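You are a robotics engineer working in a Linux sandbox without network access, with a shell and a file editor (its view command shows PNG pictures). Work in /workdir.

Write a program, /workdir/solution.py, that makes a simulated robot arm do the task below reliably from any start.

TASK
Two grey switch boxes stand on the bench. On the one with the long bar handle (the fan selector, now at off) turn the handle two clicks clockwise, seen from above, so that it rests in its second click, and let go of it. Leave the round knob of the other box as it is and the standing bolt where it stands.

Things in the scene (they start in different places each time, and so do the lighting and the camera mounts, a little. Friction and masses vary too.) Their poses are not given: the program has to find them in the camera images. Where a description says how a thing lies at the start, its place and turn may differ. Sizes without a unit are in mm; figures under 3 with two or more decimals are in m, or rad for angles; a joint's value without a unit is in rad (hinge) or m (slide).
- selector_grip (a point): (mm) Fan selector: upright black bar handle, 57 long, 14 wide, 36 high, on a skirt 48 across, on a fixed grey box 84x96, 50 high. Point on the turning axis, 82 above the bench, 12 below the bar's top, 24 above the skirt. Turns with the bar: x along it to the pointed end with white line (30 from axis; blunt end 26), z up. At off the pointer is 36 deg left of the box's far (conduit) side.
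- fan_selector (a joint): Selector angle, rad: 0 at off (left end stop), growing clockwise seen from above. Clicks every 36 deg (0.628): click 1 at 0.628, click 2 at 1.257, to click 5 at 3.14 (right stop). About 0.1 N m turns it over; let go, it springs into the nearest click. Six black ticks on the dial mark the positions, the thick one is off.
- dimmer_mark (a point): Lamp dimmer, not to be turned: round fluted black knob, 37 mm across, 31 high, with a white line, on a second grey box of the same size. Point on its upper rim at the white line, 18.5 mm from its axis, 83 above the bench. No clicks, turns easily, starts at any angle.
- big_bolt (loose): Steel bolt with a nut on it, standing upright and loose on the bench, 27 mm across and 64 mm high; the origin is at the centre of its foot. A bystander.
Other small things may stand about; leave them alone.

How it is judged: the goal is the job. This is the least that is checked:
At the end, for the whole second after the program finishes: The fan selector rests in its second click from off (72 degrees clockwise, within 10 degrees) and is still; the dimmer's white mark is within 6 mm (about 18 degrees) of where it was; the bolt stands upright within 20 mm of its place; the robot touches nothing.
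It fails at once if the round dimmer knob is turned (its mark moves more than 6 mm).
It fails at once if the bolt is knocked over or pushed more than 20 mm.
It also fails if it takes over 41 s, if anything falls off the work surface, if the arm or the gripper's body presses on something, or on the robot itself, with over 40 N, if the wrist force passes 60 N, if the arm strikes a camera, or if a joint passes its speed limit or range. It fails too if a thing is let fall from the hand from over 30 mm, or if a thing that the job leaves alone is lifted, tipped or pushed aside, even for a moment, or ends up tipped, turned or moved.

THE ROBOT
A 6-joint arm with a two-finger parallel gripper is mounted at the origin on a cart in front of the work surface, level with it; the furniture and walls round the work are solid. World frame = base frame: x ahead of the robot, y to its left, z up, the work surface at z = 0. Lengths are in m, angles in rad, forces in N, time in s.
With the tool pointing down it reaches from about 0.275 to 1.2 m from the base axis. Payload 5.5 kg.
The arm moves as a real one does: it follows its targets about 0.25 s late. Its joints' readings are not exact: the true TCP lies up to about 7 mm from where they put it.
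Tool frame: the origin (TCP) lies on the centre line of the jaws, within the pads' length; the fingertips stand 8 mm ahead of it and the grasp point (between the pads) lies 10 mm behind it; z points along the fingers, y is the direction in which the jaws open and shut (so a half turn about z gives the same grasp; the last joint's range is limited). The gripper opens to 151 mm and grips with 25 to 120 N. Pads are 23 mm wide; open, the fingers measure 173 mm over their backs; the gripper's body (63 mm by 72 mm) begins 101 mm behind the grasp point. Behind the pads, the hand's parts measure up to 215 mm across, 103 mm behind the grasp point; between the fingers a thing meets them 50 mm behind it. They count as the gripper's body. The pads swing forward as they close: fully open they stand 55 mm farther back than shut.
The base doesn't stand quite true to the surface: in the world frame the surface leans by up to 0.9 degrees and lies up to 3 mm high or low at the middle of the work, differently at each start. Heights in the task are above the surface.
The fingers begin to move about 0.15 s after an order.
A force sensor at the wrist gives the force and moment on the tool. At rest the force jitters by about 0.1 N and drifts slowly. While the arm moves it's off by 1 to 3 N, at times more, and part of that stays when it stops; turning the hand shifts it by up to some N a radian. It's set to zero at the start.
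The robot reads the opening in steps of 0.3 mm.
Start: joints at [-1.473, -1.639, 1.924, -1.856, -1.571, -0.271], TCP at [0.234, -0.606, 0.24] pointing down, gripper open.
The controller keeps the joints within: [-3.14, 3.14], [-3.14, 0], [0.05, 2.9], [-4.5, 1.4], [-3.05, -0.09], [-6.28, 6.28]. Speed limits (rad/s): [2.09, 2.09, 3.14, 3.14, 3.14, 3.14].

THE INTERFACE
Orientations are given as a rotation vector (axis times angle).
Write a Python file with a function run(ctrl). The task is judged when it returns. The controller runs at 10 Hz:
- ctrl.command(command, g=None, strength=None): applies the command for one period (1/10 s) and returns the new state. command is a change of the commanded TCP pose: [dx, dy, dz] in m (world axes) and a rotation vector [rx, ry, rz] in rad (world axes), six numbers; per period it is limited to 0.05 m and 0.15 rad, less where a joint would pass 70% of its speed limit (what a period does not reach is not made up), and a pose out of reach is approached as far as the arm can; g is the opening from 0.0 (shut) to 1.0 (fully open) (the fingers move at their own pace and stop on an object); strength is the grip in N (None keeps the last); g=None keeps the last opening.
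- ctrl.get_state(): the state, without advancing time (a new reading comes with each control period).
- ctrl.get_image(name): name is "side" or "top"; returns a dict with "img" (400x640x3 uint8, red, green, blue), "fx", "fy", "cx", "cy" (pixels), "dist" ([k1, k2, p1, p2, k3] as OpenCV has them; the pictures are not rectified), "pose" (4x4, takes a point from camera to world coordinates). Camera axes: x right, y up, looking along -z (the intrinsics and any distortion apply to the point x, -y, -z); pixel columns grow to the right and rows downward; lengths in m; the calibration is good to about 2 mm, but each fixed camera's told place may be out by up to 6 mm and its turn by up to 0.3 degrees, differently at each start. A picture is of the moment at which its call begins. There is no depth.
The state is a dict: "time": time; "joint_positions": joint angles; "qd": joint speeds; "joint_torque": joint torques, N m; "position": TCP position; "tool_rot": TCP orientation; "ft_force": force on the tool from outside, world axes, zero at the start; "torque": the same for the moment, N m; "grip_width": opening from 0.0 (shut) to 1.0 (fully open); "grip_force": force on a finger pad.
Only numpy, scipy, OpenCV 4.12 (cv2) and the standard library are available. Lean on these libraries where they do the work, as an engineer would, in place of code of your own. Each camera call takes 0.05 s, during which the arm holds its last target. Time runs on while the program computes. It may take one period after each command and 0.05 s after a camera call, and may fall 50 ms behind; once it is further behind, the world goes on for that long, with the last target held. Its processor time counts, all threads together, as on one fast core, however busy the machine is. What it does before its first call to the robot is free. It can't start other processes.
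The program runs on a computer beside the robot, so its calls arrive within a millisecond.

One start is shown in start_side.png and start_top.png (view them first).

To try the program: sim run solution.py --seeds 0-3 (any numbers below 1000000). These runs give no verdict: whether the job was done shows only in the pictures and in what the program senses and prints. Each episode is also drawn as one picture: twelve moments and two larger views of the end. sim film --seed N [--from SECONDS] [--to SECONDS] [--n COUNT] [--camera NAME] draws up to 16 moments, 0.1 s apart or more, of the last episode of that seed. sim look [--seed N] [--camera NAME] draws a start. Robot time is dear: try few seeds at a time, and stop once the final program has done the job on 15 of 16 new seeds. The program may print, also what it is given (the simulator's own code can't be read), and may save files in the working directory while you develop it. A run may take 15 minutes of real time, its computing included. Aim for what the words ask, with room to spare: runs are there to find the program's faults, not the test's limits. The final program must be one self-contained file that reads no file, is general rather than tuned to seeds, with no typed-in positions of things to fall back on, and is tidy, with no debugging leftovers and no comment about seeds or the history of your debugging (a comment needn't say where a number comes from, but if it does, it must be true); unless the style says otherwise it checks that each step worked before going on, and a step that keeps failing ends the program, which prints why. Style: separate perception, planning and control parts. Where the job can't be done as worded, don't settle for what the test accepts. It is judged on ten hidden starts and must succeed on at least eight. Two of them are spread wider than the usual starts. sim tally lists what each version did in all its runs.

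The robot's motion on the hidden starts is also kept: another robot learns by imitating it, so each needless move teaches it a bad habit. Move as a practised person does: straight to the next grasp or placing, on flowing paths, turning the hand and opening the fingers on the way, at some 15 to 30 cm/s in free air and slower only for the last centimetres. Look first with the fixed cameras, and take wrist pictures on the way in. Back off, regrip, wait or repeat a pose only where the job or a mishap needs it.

View /workdir/start_side.png

View /workdir/start_top.png

```bash
cd /workdir; ls -la; sim --help; sim run --help; sim look --help; sim film --help; python3 -c "import cv2,scipy;print(cv2.__version__,scipy.__version__)"; nproc
```

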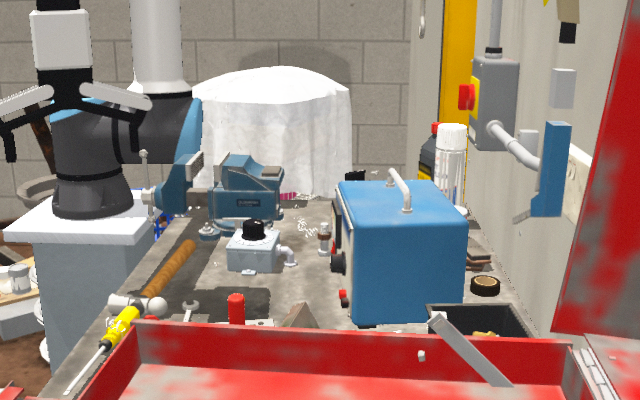

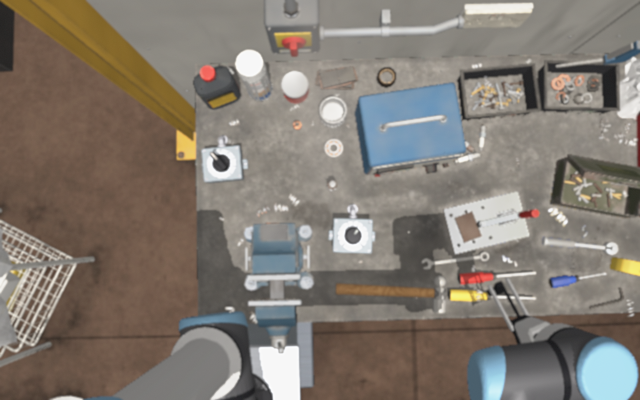

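```text
total 720
drwxr-xr-x  3 agent agent   4096 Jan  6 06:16 .
drwxr-xr-x 23 root  root    4096 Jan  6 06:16 ..
drwxr-xr-x  2 agent agent   4096 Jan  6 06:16 pics
-rw-r--r--  1 agent agent 413205 Jan  1  1970 start_side.png
-rw-r--r--  1 agent agent 309557 Jan  1  1970 start_top.png
usage: sim [-h] {run,look,film,tally} ...

positional arguments:
  {run,look,film,tally}

options:
  -h, --help            show this help message and exit
usage: sim run [-h] [--seeds SEEDS] [--film] program

positional arguments:
  program

options:
  -h, --help     show this help message and exit
  --seeds SEEDS
  --film
usage: sim look [-h] [--seed SEED] [--camera CAMERA]

options:
  -h, --help       show this help message and exit
  --seed SEED
  --camera CAMERA
usage: sim film [-h] [--seed SEED] [--from START] [--to STOP] [--n N]
                [--camera CAMERA]

options:
  -h, --help       show this help message and exit
  --seed SEED
  --from START
  --to STOP
  --n N
  --camera CAMERA
4.12.0 1.16.1
4
```

```bash
cd /workdir; for s in 0 1 2 3 4 5; do sim look --seed $s; done; ls -la pics . ; sim tally
```

```text
picture: /workdir/pics/look_1.png
picture: /workdir/pics/look_2.png
picture: /workdir/pics/look_3.png
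picture: /workdir/pics/look_4.png
picture: /workdir/pics/look_5.png
picture: /workdir/pics/look_6.png
.:
total 720
drwxr-xr-x  3 agent agent   4096 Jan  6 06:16 .
drwxr-xr-x 23 root  root    4096 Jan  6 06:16 ..
drwxr-xr-x  2 agent agent   4096 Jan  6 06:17 pics
-rw-r--r--  1 agent agent 413205 Jan  1  1970 start_side.png
-rw-r--r--  1 agent agent 309557 Jan  1  1970 start_top.png

pics:
total 2472
drwxr-xr-x 2 agent agent   4096 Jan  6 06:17 .
drwxr-xr-x 3 agent agent   4096 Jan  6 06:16 ..
-rw-r--r-- 1 agent agent 413816 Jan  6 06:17 look_1.png
-rw-r--r-- 1 agent agent 419281 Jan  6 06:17 look_2.png
-rw-r--r-- 1 agent agent 416271 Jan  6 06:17 look_3.png
-rw-r--r-- 1 agent agent 418510 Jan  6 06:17 look_4.png
-rw-r--r-- 1 agent agent 419243 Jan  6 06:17 look_5.png
-rw-r--r-- 1 agent agent 419595 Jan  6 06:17 look_6.png
no runs yet
```

```bash
cd /workdir; for s in 0 1 2 3 4 5 6 7 8 9 10 11; do sim look --seed $s --camera top; done; python3 -c "
import cv2,numpy as np
print(cv2.imread('pics/look_1.png').shape,cv2.imread('pics/look_7.png').shape)
a=[cv2.imread(f'pics/look_{i}.png') for i in range(1,7)]
cv2.imwrite('m1.png',np.vstack([np.hstack(a[i:i+2]) for i in (0,2,4)]))
a=[cv2.imread(f'pics/look_{i}.png') for i in range(7,19)]
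cv2.imwrite('m2.png',np.vstack([np.hstack(a[i:i+3]) for i in (0,3,6,9)]))
"
```

View /workdir/m1.png

View /workdir/m2.png

```text
picture: /workdir/pics/look_7.png
picture: /workdir/pics/look_8.png
picture: /workdir/pics/look_9.png
picture: /workdir/pics/look_10.png
picture: /workdir/pics/look_11.png
picture: /workdir/pics/look_12.png
picture: /workdir/pics/look_13.png
picture: /workdir/pics/look_14.png
picture: /workdir/pics/look_15.png
picture: /workdir/pics/look_16.png
picture: /workdir/pics/look_17.png
picture: /workdir/pics/look_18.png
(400, 640, 3) (400, 640, 3)
```

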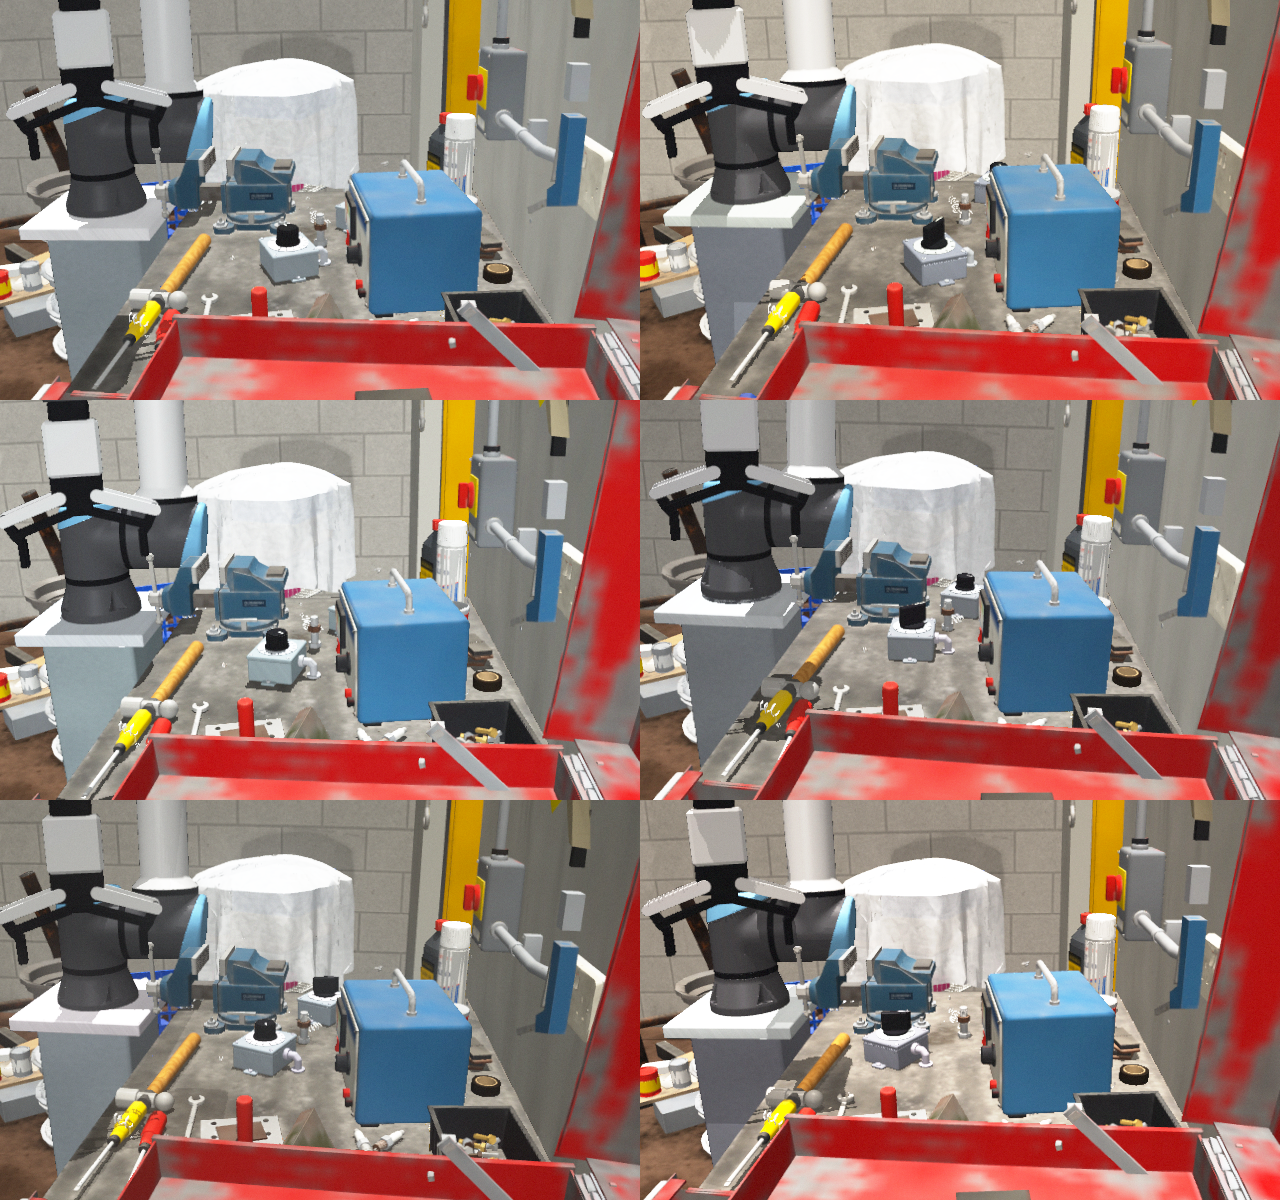

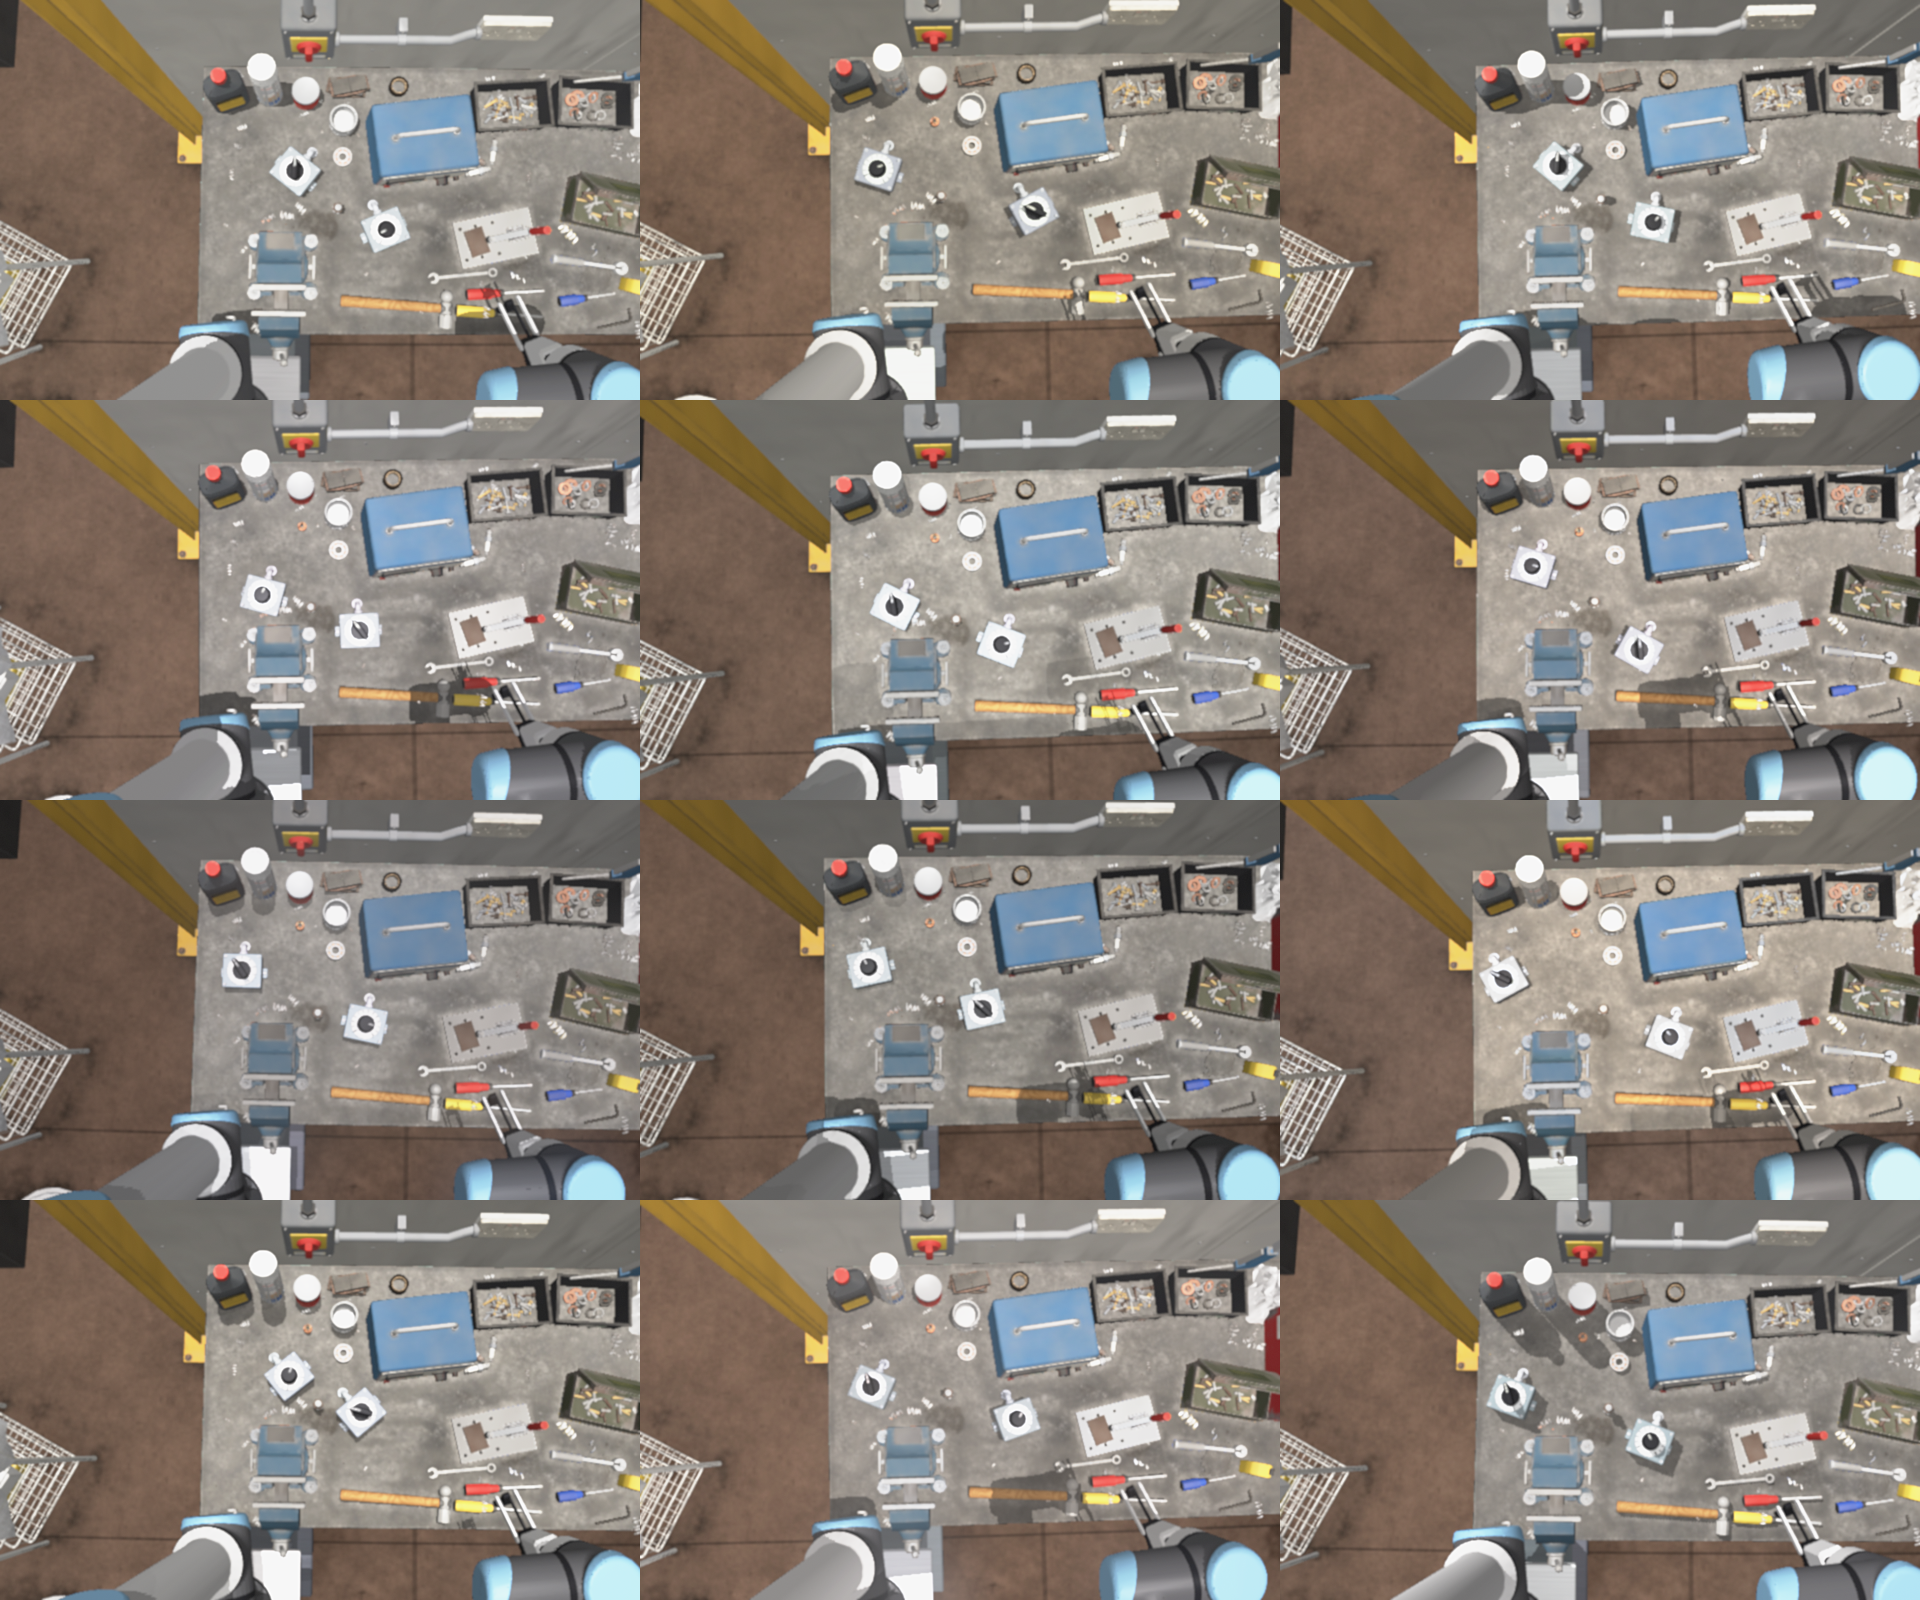

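```bash
cd /workdir; mkdir -p data; cat > grab.py <<'E'
import numpy as np, pickle, time
def run(ctrl):
    s=ctrl.get_state()
    d={'s':s,'top':[ctrl.get_image('top') for _ in range(3)],'side':[ctrl.get_image('side')]}
    np.set_printoptions(precision=4,suppress=True)
    print(s)
    for k in('top','side'): print({a:b for a,b in d[k][0].items() if a!='img'})
    pickle.dump(d,open('data/g%d.pkl'%int(abs(d['top'][0]['pose'][0][3])*1e6),'wb'))
E
sim run grab.py --seeds 0-3; ls data
```

```text
seed 0: ran (1.5 s)
  peaks (forces smoothed over 0.04 s; joint_speed as a share of its limit): {'wrist_N': 0.06, 'joint_speed': 0.0}
  printed:
    {'time': 0.0, 'joint_positions': array([-1.473 , -1.6387,  1.9242, -1.8563, -1.5708, -0.271 ]), 'qd': array([ 0.0008, -0.0005, -0.0008, -0.0008, -0.0007,  0.0001]), 'joint_torque': array([ -0.2763, -39.9699, -47.1908,  -4.5577,  -0.0067,   0.0099]), 'position': array([ 0.2343, -0.6063,  0.24  ]), 'tool_rot': array([-2.5911,  1.7764,  0.    ]), 'ft_force': array([0., 0., 0.]), 'torque': array([-0.    , -0.0005,  0.0003]), 'grip_force': 0.0, 'grip_width': 0.9990716180371354}
    {'fx': 542.9487397682636, 'fy': 542.9487397682636, 'cx': 314.9527536303215, 'cy': 199.2258939410267, 'dist': array([-0.0397,  0.    ,  0.    ,  0.    ,  0.    ]), 'pose': array([[ 0.0027,  0.9968, -0.0795,  0.4432],
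           [-1.    ,  0.0021, -0.0069, -0.205 ],
           [-0.0067,  0.0796,  0.9968,  1.3914],
           [ 0.    ,  0.    ,  0.    ,  1.    ]])}
    {'fx': 653.6600107395025, 'fy': 653.6600107395025, 'cx': 321.2796899064934, 'cy': 200.2416553320056, 'dist': array([-0.0962,  0.    ,  0.    ,  0.    ,  0.    ]), 'pose': array([[ 0.9991,  0.0092,  0.0421,  0.5842],
           [ 0.0372,  0.3069, -0.951 , -1.4644],
           [-0.0217,  0.9517,  0.3063,  0.4847],
           [ 0.    ,  0.    ,  0.    ,  1.    ]])}
seed 1: ran (1.5 s)
  peaks (forces smoothed over 0.04 s; joint_speed as a share of its limit): {'wrist_N': 0.02, 'joint_speed': 0.0}
  printed:
    {'time': 0.0, 'joint_positions': array([-1.473 , -1.6387,  1.9242, -1.8563, -1.5708, -0.271 ]), 'qd': array([-0.0002,  0.0002, -0.    , -0.001 ,  0.0022,  0.001 ]), 'joint_torque': array([  0.5317, -40.6541, -47.0487,  -4.5288,   0.0617,   0.0229]), 'position': array([ 0.2343, -0.6063,  0.24  ]), 'tool_rot': array([ 2.5911, -1.7765,  0.    ]), 'ft_force': array([0., 0., 0.]), 'torque': array([0.0061, 0.004 , 0.0023]), 'grip_force': 0.0, 'grip_width': 0.9990716180371354}
    {'fx': 542.9487397682636, 'fy': 542.9487397682636, 'cx': 314.9527536303215, 'cy': 199.2258939410267, 'dist': array([-0.0397,  0.    ,  0.    ,  0.    ,  0.    ]), 'pose': array([[-0.0192,  0.9989, -0.0428,  0.4598],
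           [-0.9998, -0.0189,  0.0074, -0.203 ],
           [ 0.0066,  0.043 ,  0.9991,  1.385 ],
           [ 0.    ,  0.    ,  0.    ,  1.    ]])}
    {'fx': 653.6600107395025, 'fy': 653.6600107395025, 'cx': 321.2796899064934, 'cy': 200.2416553320056, 'dist': array([-0.0962,  0.    ,  0.    ,  0.    ,  0.    ]), 'pose': array([[ 0.9983,  0.0034,  0.0585,  0.6081],
           [ 0.0537,  0.3468, -0.9364, -1.4549],
           [-0.0235,  0.9379,  0.346 ,  0.5158],
           [ 0.    ,  0.    ,  0.    ,  1.    ]])}
seed 2: ran (1.5 s)
  peaks (forces smoothed over 0.04 s; joint_speed as a share of its limit): {'wrist_N': 0.06, 'joint_speed': 0.0}
  printed:
    {'time': 0.0, 'joint_positions': array([-1.473 , -1.6387,  1.9242, -1.8563, -1.5708, -0.271 ]), 'qd': array([-0.0001, -0.0003,  0.0006,  0.0004,  0.0009, -0.0011]), 'joint_torque': array([ -0.4602, -39.875 , -47.2194,  -4.5634,  -0.0139,  -0.0178]), 'position': array([ 0.2343, -0.6063,  0.24  ]), 'tool_rot': array([-2.5911,  1.7765,  0.    ]), 'ft_force': array([0., 0., 0.]), 'torque': array([-0.0001,  0.0009,  0.0007]), 'grip_force': 0.0, 'grip_width': 0.9990716180371354}
    {'fx': 542.9487397682636, 'fy': 542.9487397682636, 'cx': 314.9527536303215, 'cy': 199.2258939410267, 'dist': array([-0.0397,  0.    ,  0.    ,  0.    ,  0.    ]), 'pose': array([[-0.0294,  0.9964, -0.0797,  0.4251],
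           [-0.9994, -0.0305, -0.0132, -0.2263],
           [-0.0156,  0.0792,  0.9967,  1.412 ],
           [ 0.    ,  0.    ,  0.    ,  1.    ]])}
    {'fx': 653.6600107395025, 'fy': 653.6600107395025, 'cx': 321.2796899064934, 'cy': 200.2416553320056, 'dist': array([-0.0962,  0.    ,  0.    ,  0.    ,  0.    ]), 'pose': array([[ 0.999 , -0.0012,  0.0449,  0.6054],
           [ 0.0432,  0.3044, -0.9516, -1.4656],
           [-0.0126,  0.9526,  0.3041,  0.4973],
           [ 0.    ,  0.    ,  0.    ,  1.    ]])}
seed 3: ran (1.5 s)
  peaks (forces smoothed over 0.04 s; joint_speed as a share of its limit): {'wrist_N': 0.05, 'joint_speed': 0.0}
  printed:
    {'time': 0.0, 'joint_positions': array([-1.473 , -1.6387,  1.9242, -1.8563, -1.5708, -0.271 ]), 'qd': array([-0.0005,  0.0006,  0.0002,  0.0007,  0.0003, -0.0005]), 'joint_torque': array([ -0.7006, -40.5089, -47.1049,  -4.5125,  -0.0381,  -0.0035]), 'position': array([ 0.2343, -0.6063,  0.24  ]), 'tool_rot': array([-2.5911,  1.7764, -0.    ]), 'ft_force': array([0., 0., 0.]), 'torque': array([-0.0048,  0.0007,  0.0036]), 'grip_force': 0.0, 'grip_width': 0.9990716180371354}
    {'fx': 542.9487397682636, 'fy': 542.9487397682636, 'cx': 314.9527536303215, 'cy': 199.2258939410267, 'dist': array([-0.0397,  0.    ,  0.    ,  0.    ,  0.    ]), 'pose': array([[-0.0124,  0.9969, -0.0779,  0.4232],
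           [-0.9999, -0.013 , -0.0068, -0.2181],
           [-0.0078,  0.0778,  0.9969,  1.404 ],
           [ 0.    ,  0.    ,  0.    ,  1.    ]])}
    {'fx': 653.6600107395025, 'fy': 653.6600107395025, 'cx': 321.2796899064934, 'cy': 200.2416553320056, 'dist': array([-0.0962,  0.    ,  0.    ,  0.    ,  0.    ]), 'pose': array([[ 0.9983, -0.0524,  0.0243,  0.5762],
           [ 0.0402,  0.3279, -0.9438, -1.465 ],
           [ 0.0415,  0.9432,  0.3295,  0.5004],
           [ 0.    ,  0.    ,  0.    ,  1.    ]])}
4 run
g423184.pkl
g425141.pkl
g443182.pkl
g459794.pkl
```

```bash
cd /workdir; cat > v.py <<'E'
import cv2,numpy as np,pickle,glob
fs=['g443182','g459794','g425141','g423184']
pts=[[(295,170),(385,229)],[(238,169),(394,211)],[(278,165),(374,221)],[(262,194),(360,230)]]
rows=[]
for f,p in zip(fs,pts):
    d=pickle.load(open(f'data/{f}.pkl','rb'))
    im=d['top'][0]['img'][...,::-1]; m=np.mean([t['img'][...,::-1] for t in d['top']],0).astype(np.uint8)
    print(np.std(d['top'][0]['img'].astype(float)-d['top'][1]['img'])/1.414)
    rows.append(np.vstack([cv2.resize(im[y-32:y+32,x-32:x+32],None,fx=7,fy=7,interpolation=cv2.INTER_CUBIC) for x,y in p]))
cv2.imwrite('m1.png',np.hstack(rows))
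d=pickle.load(open(f'data/g423184.pkl','rb'))
cv2.imwrite('m2.png',cv2.resize(d['side'][0]['img'][...,::-1],None,fx=2.5,fy=2.5,interpolation=cv2.INTER_CUBIC))
E
python3 v.py
```

View /workdir/m1.png

View /workdir/m2.png

```text
0.48291947574152116
0.4842188520738917
0.4868384467304042
0.483200910513297
```

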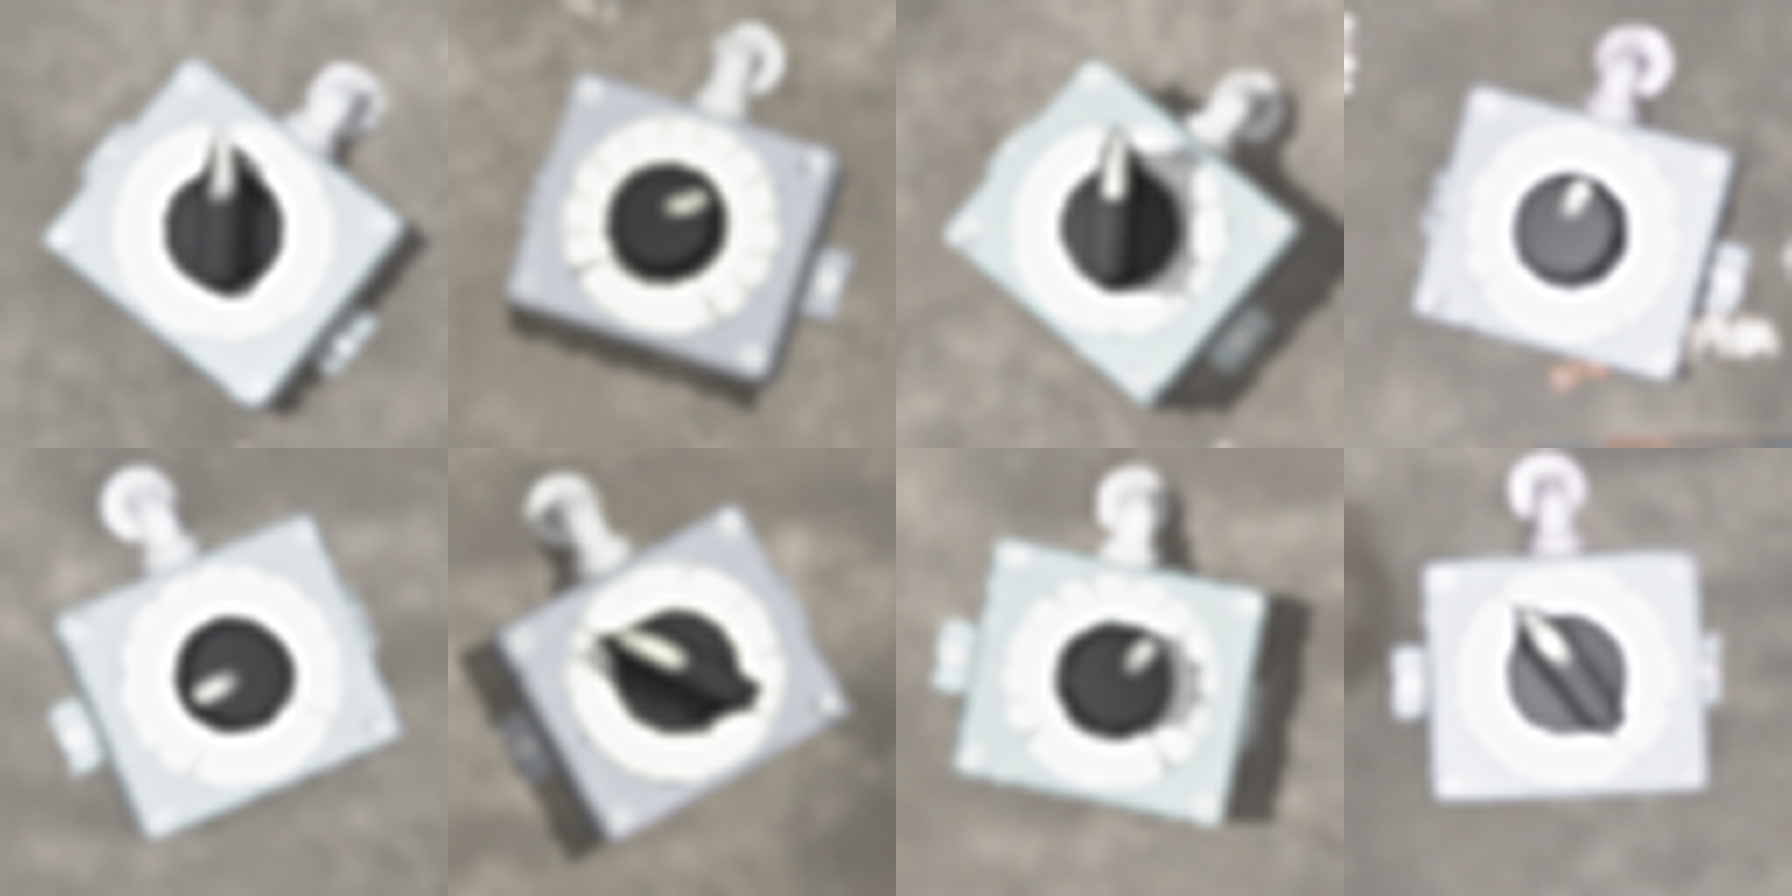

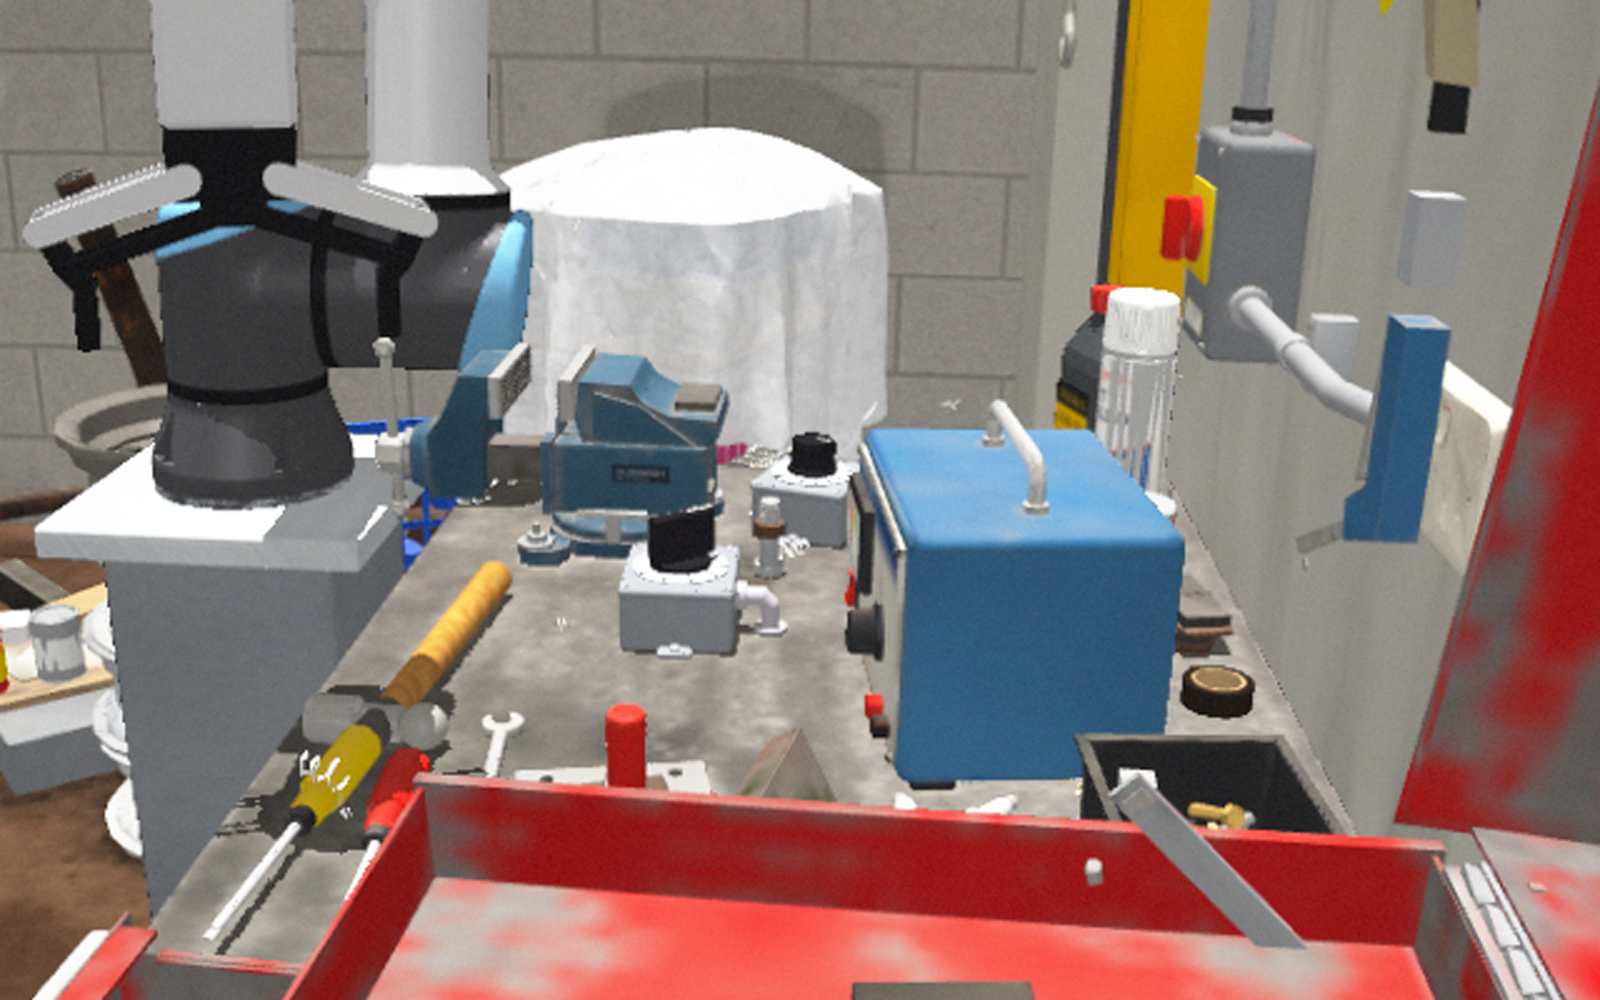

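```bash
cd /workdir; mkdir -p looks; for s in $(seq 100 159); do f=$(sim look --seed $s --camera top | awk '{print $2}'); mv $f looks/$s.png; done; ls looks | wc -l
cat > perc.py <<'E'
import cv2
import numpy as np
from scipy import ndimage, optimize, special

BOX_TOP = 0.050
SKIRT_TOP, SKIRT_RADIUS = 0.058, 0.024
BAR_TOP, BAR_WIDTH, BAR_NOSE, BAR_TAIL = 0.094, 0.014, 0.030, 0.026
KNOB_TOP, KNOB_RADIUS = 0.083, 0.0185

class Failure(Exception):
    pass

class View:
    """One camera picture with its geometry."""
    def __init__(self, shot):
        self.grey = cv2.cvtColor(shot["img"], cv2.COLOR_RGB2GRAY).astype(np.float32)
        self.matrix = np.array([[shot["fx"], 0, shot["cx"]], [0, shot["fy"], shot["cy"]], [0, 0, 1.0]])
        self.dist = np.asarray(shot["dist"], float)
        pose = np.asarray(shot["pose"], float)
        self.origin = pose[:3, 3]
        self.axes = pose[:3, :3] * [1, -1, -1]

    def on_plane(self, pixels, height):
        """World x, y at which the pixels' rays meet a level plane."""
        flat = cv2.undistortPoints(np.asarray(pixels, float).reshape(-1, 1, 2), self.matrix, self.dist)[:, 0]
        rays = np.c_[flat, np.ones(len(flat))] @ self.axes.T
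        return self.origin[:2] + rays[:, :2] * (height - self.origin[2]) / rays[:, 2:]

    def pixel_size(self, height):
        return (self.origin[2] - height) / self.matrix[0, 0]


def find_dials(view, count=4):
    """Pixels at which a dark disc is ringed all round by a bright dial, best first."""
    scale = view.pixel_size(SKIRT_TOP)
    smooth = cv2.GaussianBlur(np.log(view.grey + 20), (0, 0), 0.8)
    def ring(radius):
        turns = np.linspace(0, 2 * np.pi, 16, endpoint=False)
        steps = np.rint(radius / scale * np.c_[np.sin(turns), np.cos(turns)]).astype(int)
        return np.sort([np.roll(smooth, step, (0, 1)) for step in steps], axis=0)
    score = ring(0.033)[3] - ring(0.015)[-4]
    score = cv2.GaussianBlur(score, (0, 0), 1.0)
    rows, cols = np.nonzero((score == ndimage.maximum_filter(score, 25)) & (score > 0.1))
    best = np.argsort(-score[rows, cols])[:count]
    return np.c_[cols, rows][best], score[rows,cols][best]


def slab(x, y, x_min, x_max, half_width):
    return np.maximum(np.maximum(x_min - x, x - x_max), np.abs(y) - half_width)


class DialFit:
    def __init__(self, view, pixel):
        scale = view.pixel_size(SKIRT_TOP)
        reach = 0.037 / scale
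        rows, cols = np.nonzero(cv2.circle(np.zeros(view.grey.shape, np.uint8), tuple(map(int, pixel)), int(reach), 1, -1))
        self.rc=(rows,cols)
        self.grey = view.grey[rows, cols]
        pixels = np.c_[cols, rows]
        self.foot = view.on_plane(pixels, 0.0)
        self.slope = view.on_plane(pixels, 1.0) - self.foot
        self.centre = view.on_plane(pixel, SKIRT_TOP)[0]
        self.blur = BLUR * scale

    def local(self, pose, height):
        d = self.foot + self.slope * height - pose[:2]
        c, s = np.cos(pose[2]), np.sin(pose[2])
        return c * d[:, 0] + s * d[:, 1], c * d[:, 1] - s * d[:, 0]

    def cover(self, distance):
        return special.ndtr(-distance / self.blur)

    def band(self, v, low, high):
        return self.cover(v - high) - self.cover(v - low)

    def disc(self, pose, height, radius):
        return self.cover(np.hypot(*self.local(pose, height)) - radius)

    def bar(self, pose, height):
        x, y = self.local(pose, height)
        half = np.clip((BAR_NOSE - x) * TAPER + 0.002, 0.002, BAR_WIDTH / 2)
        return self.band(x, -BAR_TAIL, BAR_NOSE) * self.band(y, -half, half)

    def line(self, pose, height, start, end):
        x, y = self.local(pose, height)
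        return self.band(x, start, end) * self.band(y, -0.002, 0.002)

    def selector(self, pose):
        body = np.max([self.bar(pose, h) for h in np.linspace(SKIRT_TOP, BAR_TOP, 4)], axis=0)
        skirt = self.disc(pose, SKIRT_TOP-0.002, SK1)
        return [skirt * (1 - body), body, self.bar(pose, BAR_TOP), self.line(pose, BAR_TOP, L0, BAR_NOSE)]

    def dimmer(self, pose):
        top = self.disc(pose, KNOB_TOP, KNOB_RADIUS)
        body = np.maximum(top, self.disc(pose, SKIRT_TOP-0.004, SK2))
        return [body, top, self.line(pose, KNOB_TOP, L1, KNOB_RADIUS)]

    def residual(self, pose, model):
        layers = np.column_stack([np.ones_like(self.grey)] + model(pose))
        shades = np.linalg.lstsq(layers, self.grey, rcond=None)[0]
        self.shades=shades
        return layers @ shades - self.grey

    def fit(self, model):
        starts = [np.r_[self.centre, yaw] for yaw in np.arange(-np.pi, np.pi, np.pi / 12)]
        starts.sort(key=lambda pose: np.sum(self.residual(pose, model) ** 2))
        best = min((optimize.least_squares(self.residual, s, args=(model,), x_scale=[0.001, 0.001, 0.05], max_nfev=15, ftol=1e-4) for s in starts[:3]), key=lambda r: r.cost)
        return best.x, np.std(best.fun) / np.std(self.grey)
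BLUR=0.8;TAPER=0.4;SK1=0.022;SK2=0.021;L0=0.006;L1=0.005
E
cat > t.py <<'E'
import pickle,glob,time,cv2,numpy as np,perc
from perc import *
from scipy import optimize
shots=[pickle.load(open(f,'rb'))['top'][0] for f in sorted(glob.glob('data/g*.pkl'))]
items=[];vis=[]
for sh in shots:
    v=View(sh); px,sc=find_dials(v); print(px.tolist(),sc.round(2))
    for p in px[:2]:
        F=DialFit(v,p); a=F.fit(F.selector); b=F.fit(F.dimmer); print(a,b)
        items.append((v,p,a[1]<b[1],(a if a[1]<b[1] else b)[0]))
names='BLUR TAPER SK1 SK2 L0 L1'.split()
def res(x):
    for n,val in zip(names,x): setattr(perc,n,val)
    o=[]
    for i,(v,p,s,_) in enumerate(items):
        F=DialFit(v,p); o.append(F.residual(x[6+3*i:9+3*i],F.selector if s else F.dimmer))
    return np.concatenate(o)
r=optimize.least_squares(res,np.r_[[getattr(perc,n) for n in names],np.concatenate([i[3] for i in items])],x_scale='jac')
print(dict(zip(names,r.x)),np.std(r.fun))
for i,(v,p,s,_) in enumerate(items):
    F=DialFit(v,p); e=F.residual(r.x[6+3*i:9+3*i],F.selector if s else F.dimmer); print(s,F.shades.round())
    m=v.grey.copy(); m[F.rc]+=e; d=np.full_like(m,128); d[F.rc]+=2*e
    vis.append(np.vstack([cv2.resize(np.clip(a[p[1]-18:p[1]+18,p[0]-18:p[0]+18],0,255),None,fx=6,fy=6,interpolation=0) for a in (v.grey,m,d)]))
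cv2.imwrite('m1.png',np.hstack(vis))
E
python3 t.py
```

View /workdir/m1.png

```text
60
[[262, 194], [360, 230], [616, 102], [6, 57]] [0.53 0.48 0.4  0.31]
(array([ 0.54233339, -0.07706609, -0.56942874]), np.float64(0.44581982079555965)) (array([ 0.54208049, -0.07665337, -0.50352784]), np.float64(0.24629265442888948))
(array([ 0.45120075, -0.31761121,  0.65222051]), np.float64(0.28004533361126344)) (array([ 0.45063073, -0.31842465,  0.6446697 ]), np.float64(0.311367453099724))
[[373, 222], [279, 165], [610, 98], [295, 8]] [0.85 0.8  0.33 0.28]
(array([ 0.47258741, -0.35166712, -1.05270009]), np.float64(0.3173132841718125)) (array([ 0.47278638, -0.35220168, -0.62689046]), np.float64(0.21272709646145999))
(array([ 0.62398271, -0.11843162, -0.02883188]), np.float64(0.3275495879047653)) (array([ 0.62266888, -0.11880732,  0.17078271]), np.float64(0.34948645888204627))
[[386, 229], [295, 170], [7, 58], [624, 115]] [0.86 0.85 0.46 0.35]
(array([ 0.47672909, -0.37025031, -1.3368406 ]), np.float64(0.4075161465937077)) (array([ 0.47673441, -0.37002184,  2.05335858]), np.float64(0.16771770293670296))
(array([ 0.62247811, -0.14556201, -0.04333294]), np.float64(0.23557865464480968)) (array([ 0.62145253, -0.14537118,  0.00400482]), np.float64(0.25533411442528053))
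[[237, 168], [394, 210], [612, 97], [633, 204]] [0.91 0.91 0.49 0.23]
(array([ 0.59572321, -0.02257278,  0.79993166]), np.float64(0.3555023555461314)) (array([ 0.59567983, -0.022672  , -1.16624419]), np.float64(0.18070637552175695))
(array([ 0.48568129, -0.40580605,  1.10221813]), np.float64(0.22663054867297178)) (array([ 0.48493781, -0.40628111,  0.94414447]), np.float64(0.37444238870108715))
{'BLUR': np.float64(0.8608030947744337), 'TAPER': np.float64(0.31535550149613), 'SK1': np.float64(0.021537078577253708), 'SK2': np.float64(0.02032206756942376), 'L0': np.float64(0.0038209856946379633), 'L1': np.float64(0.003882594636831816)} 16.585444330742725
False [ 253. -182.   54.  168.]
True [ 254. -125. -177.   41.  192.]
False [ 240. -236.   69.  194.]
True [ 232. -181. -196.   44.  246.]
False [ 251. -191.   11.  252.]
True [ 251. -185. -187.    6.  231.]
False [ 244. -205.   25.  209.]
True [ 246. -192. -239.   74.  225.]
[ WARN:0@23.694] global loadsave.cpp:1063 imwrite_ Unsupported depth image for selected encoder is fallbacked to CV_8U.
```

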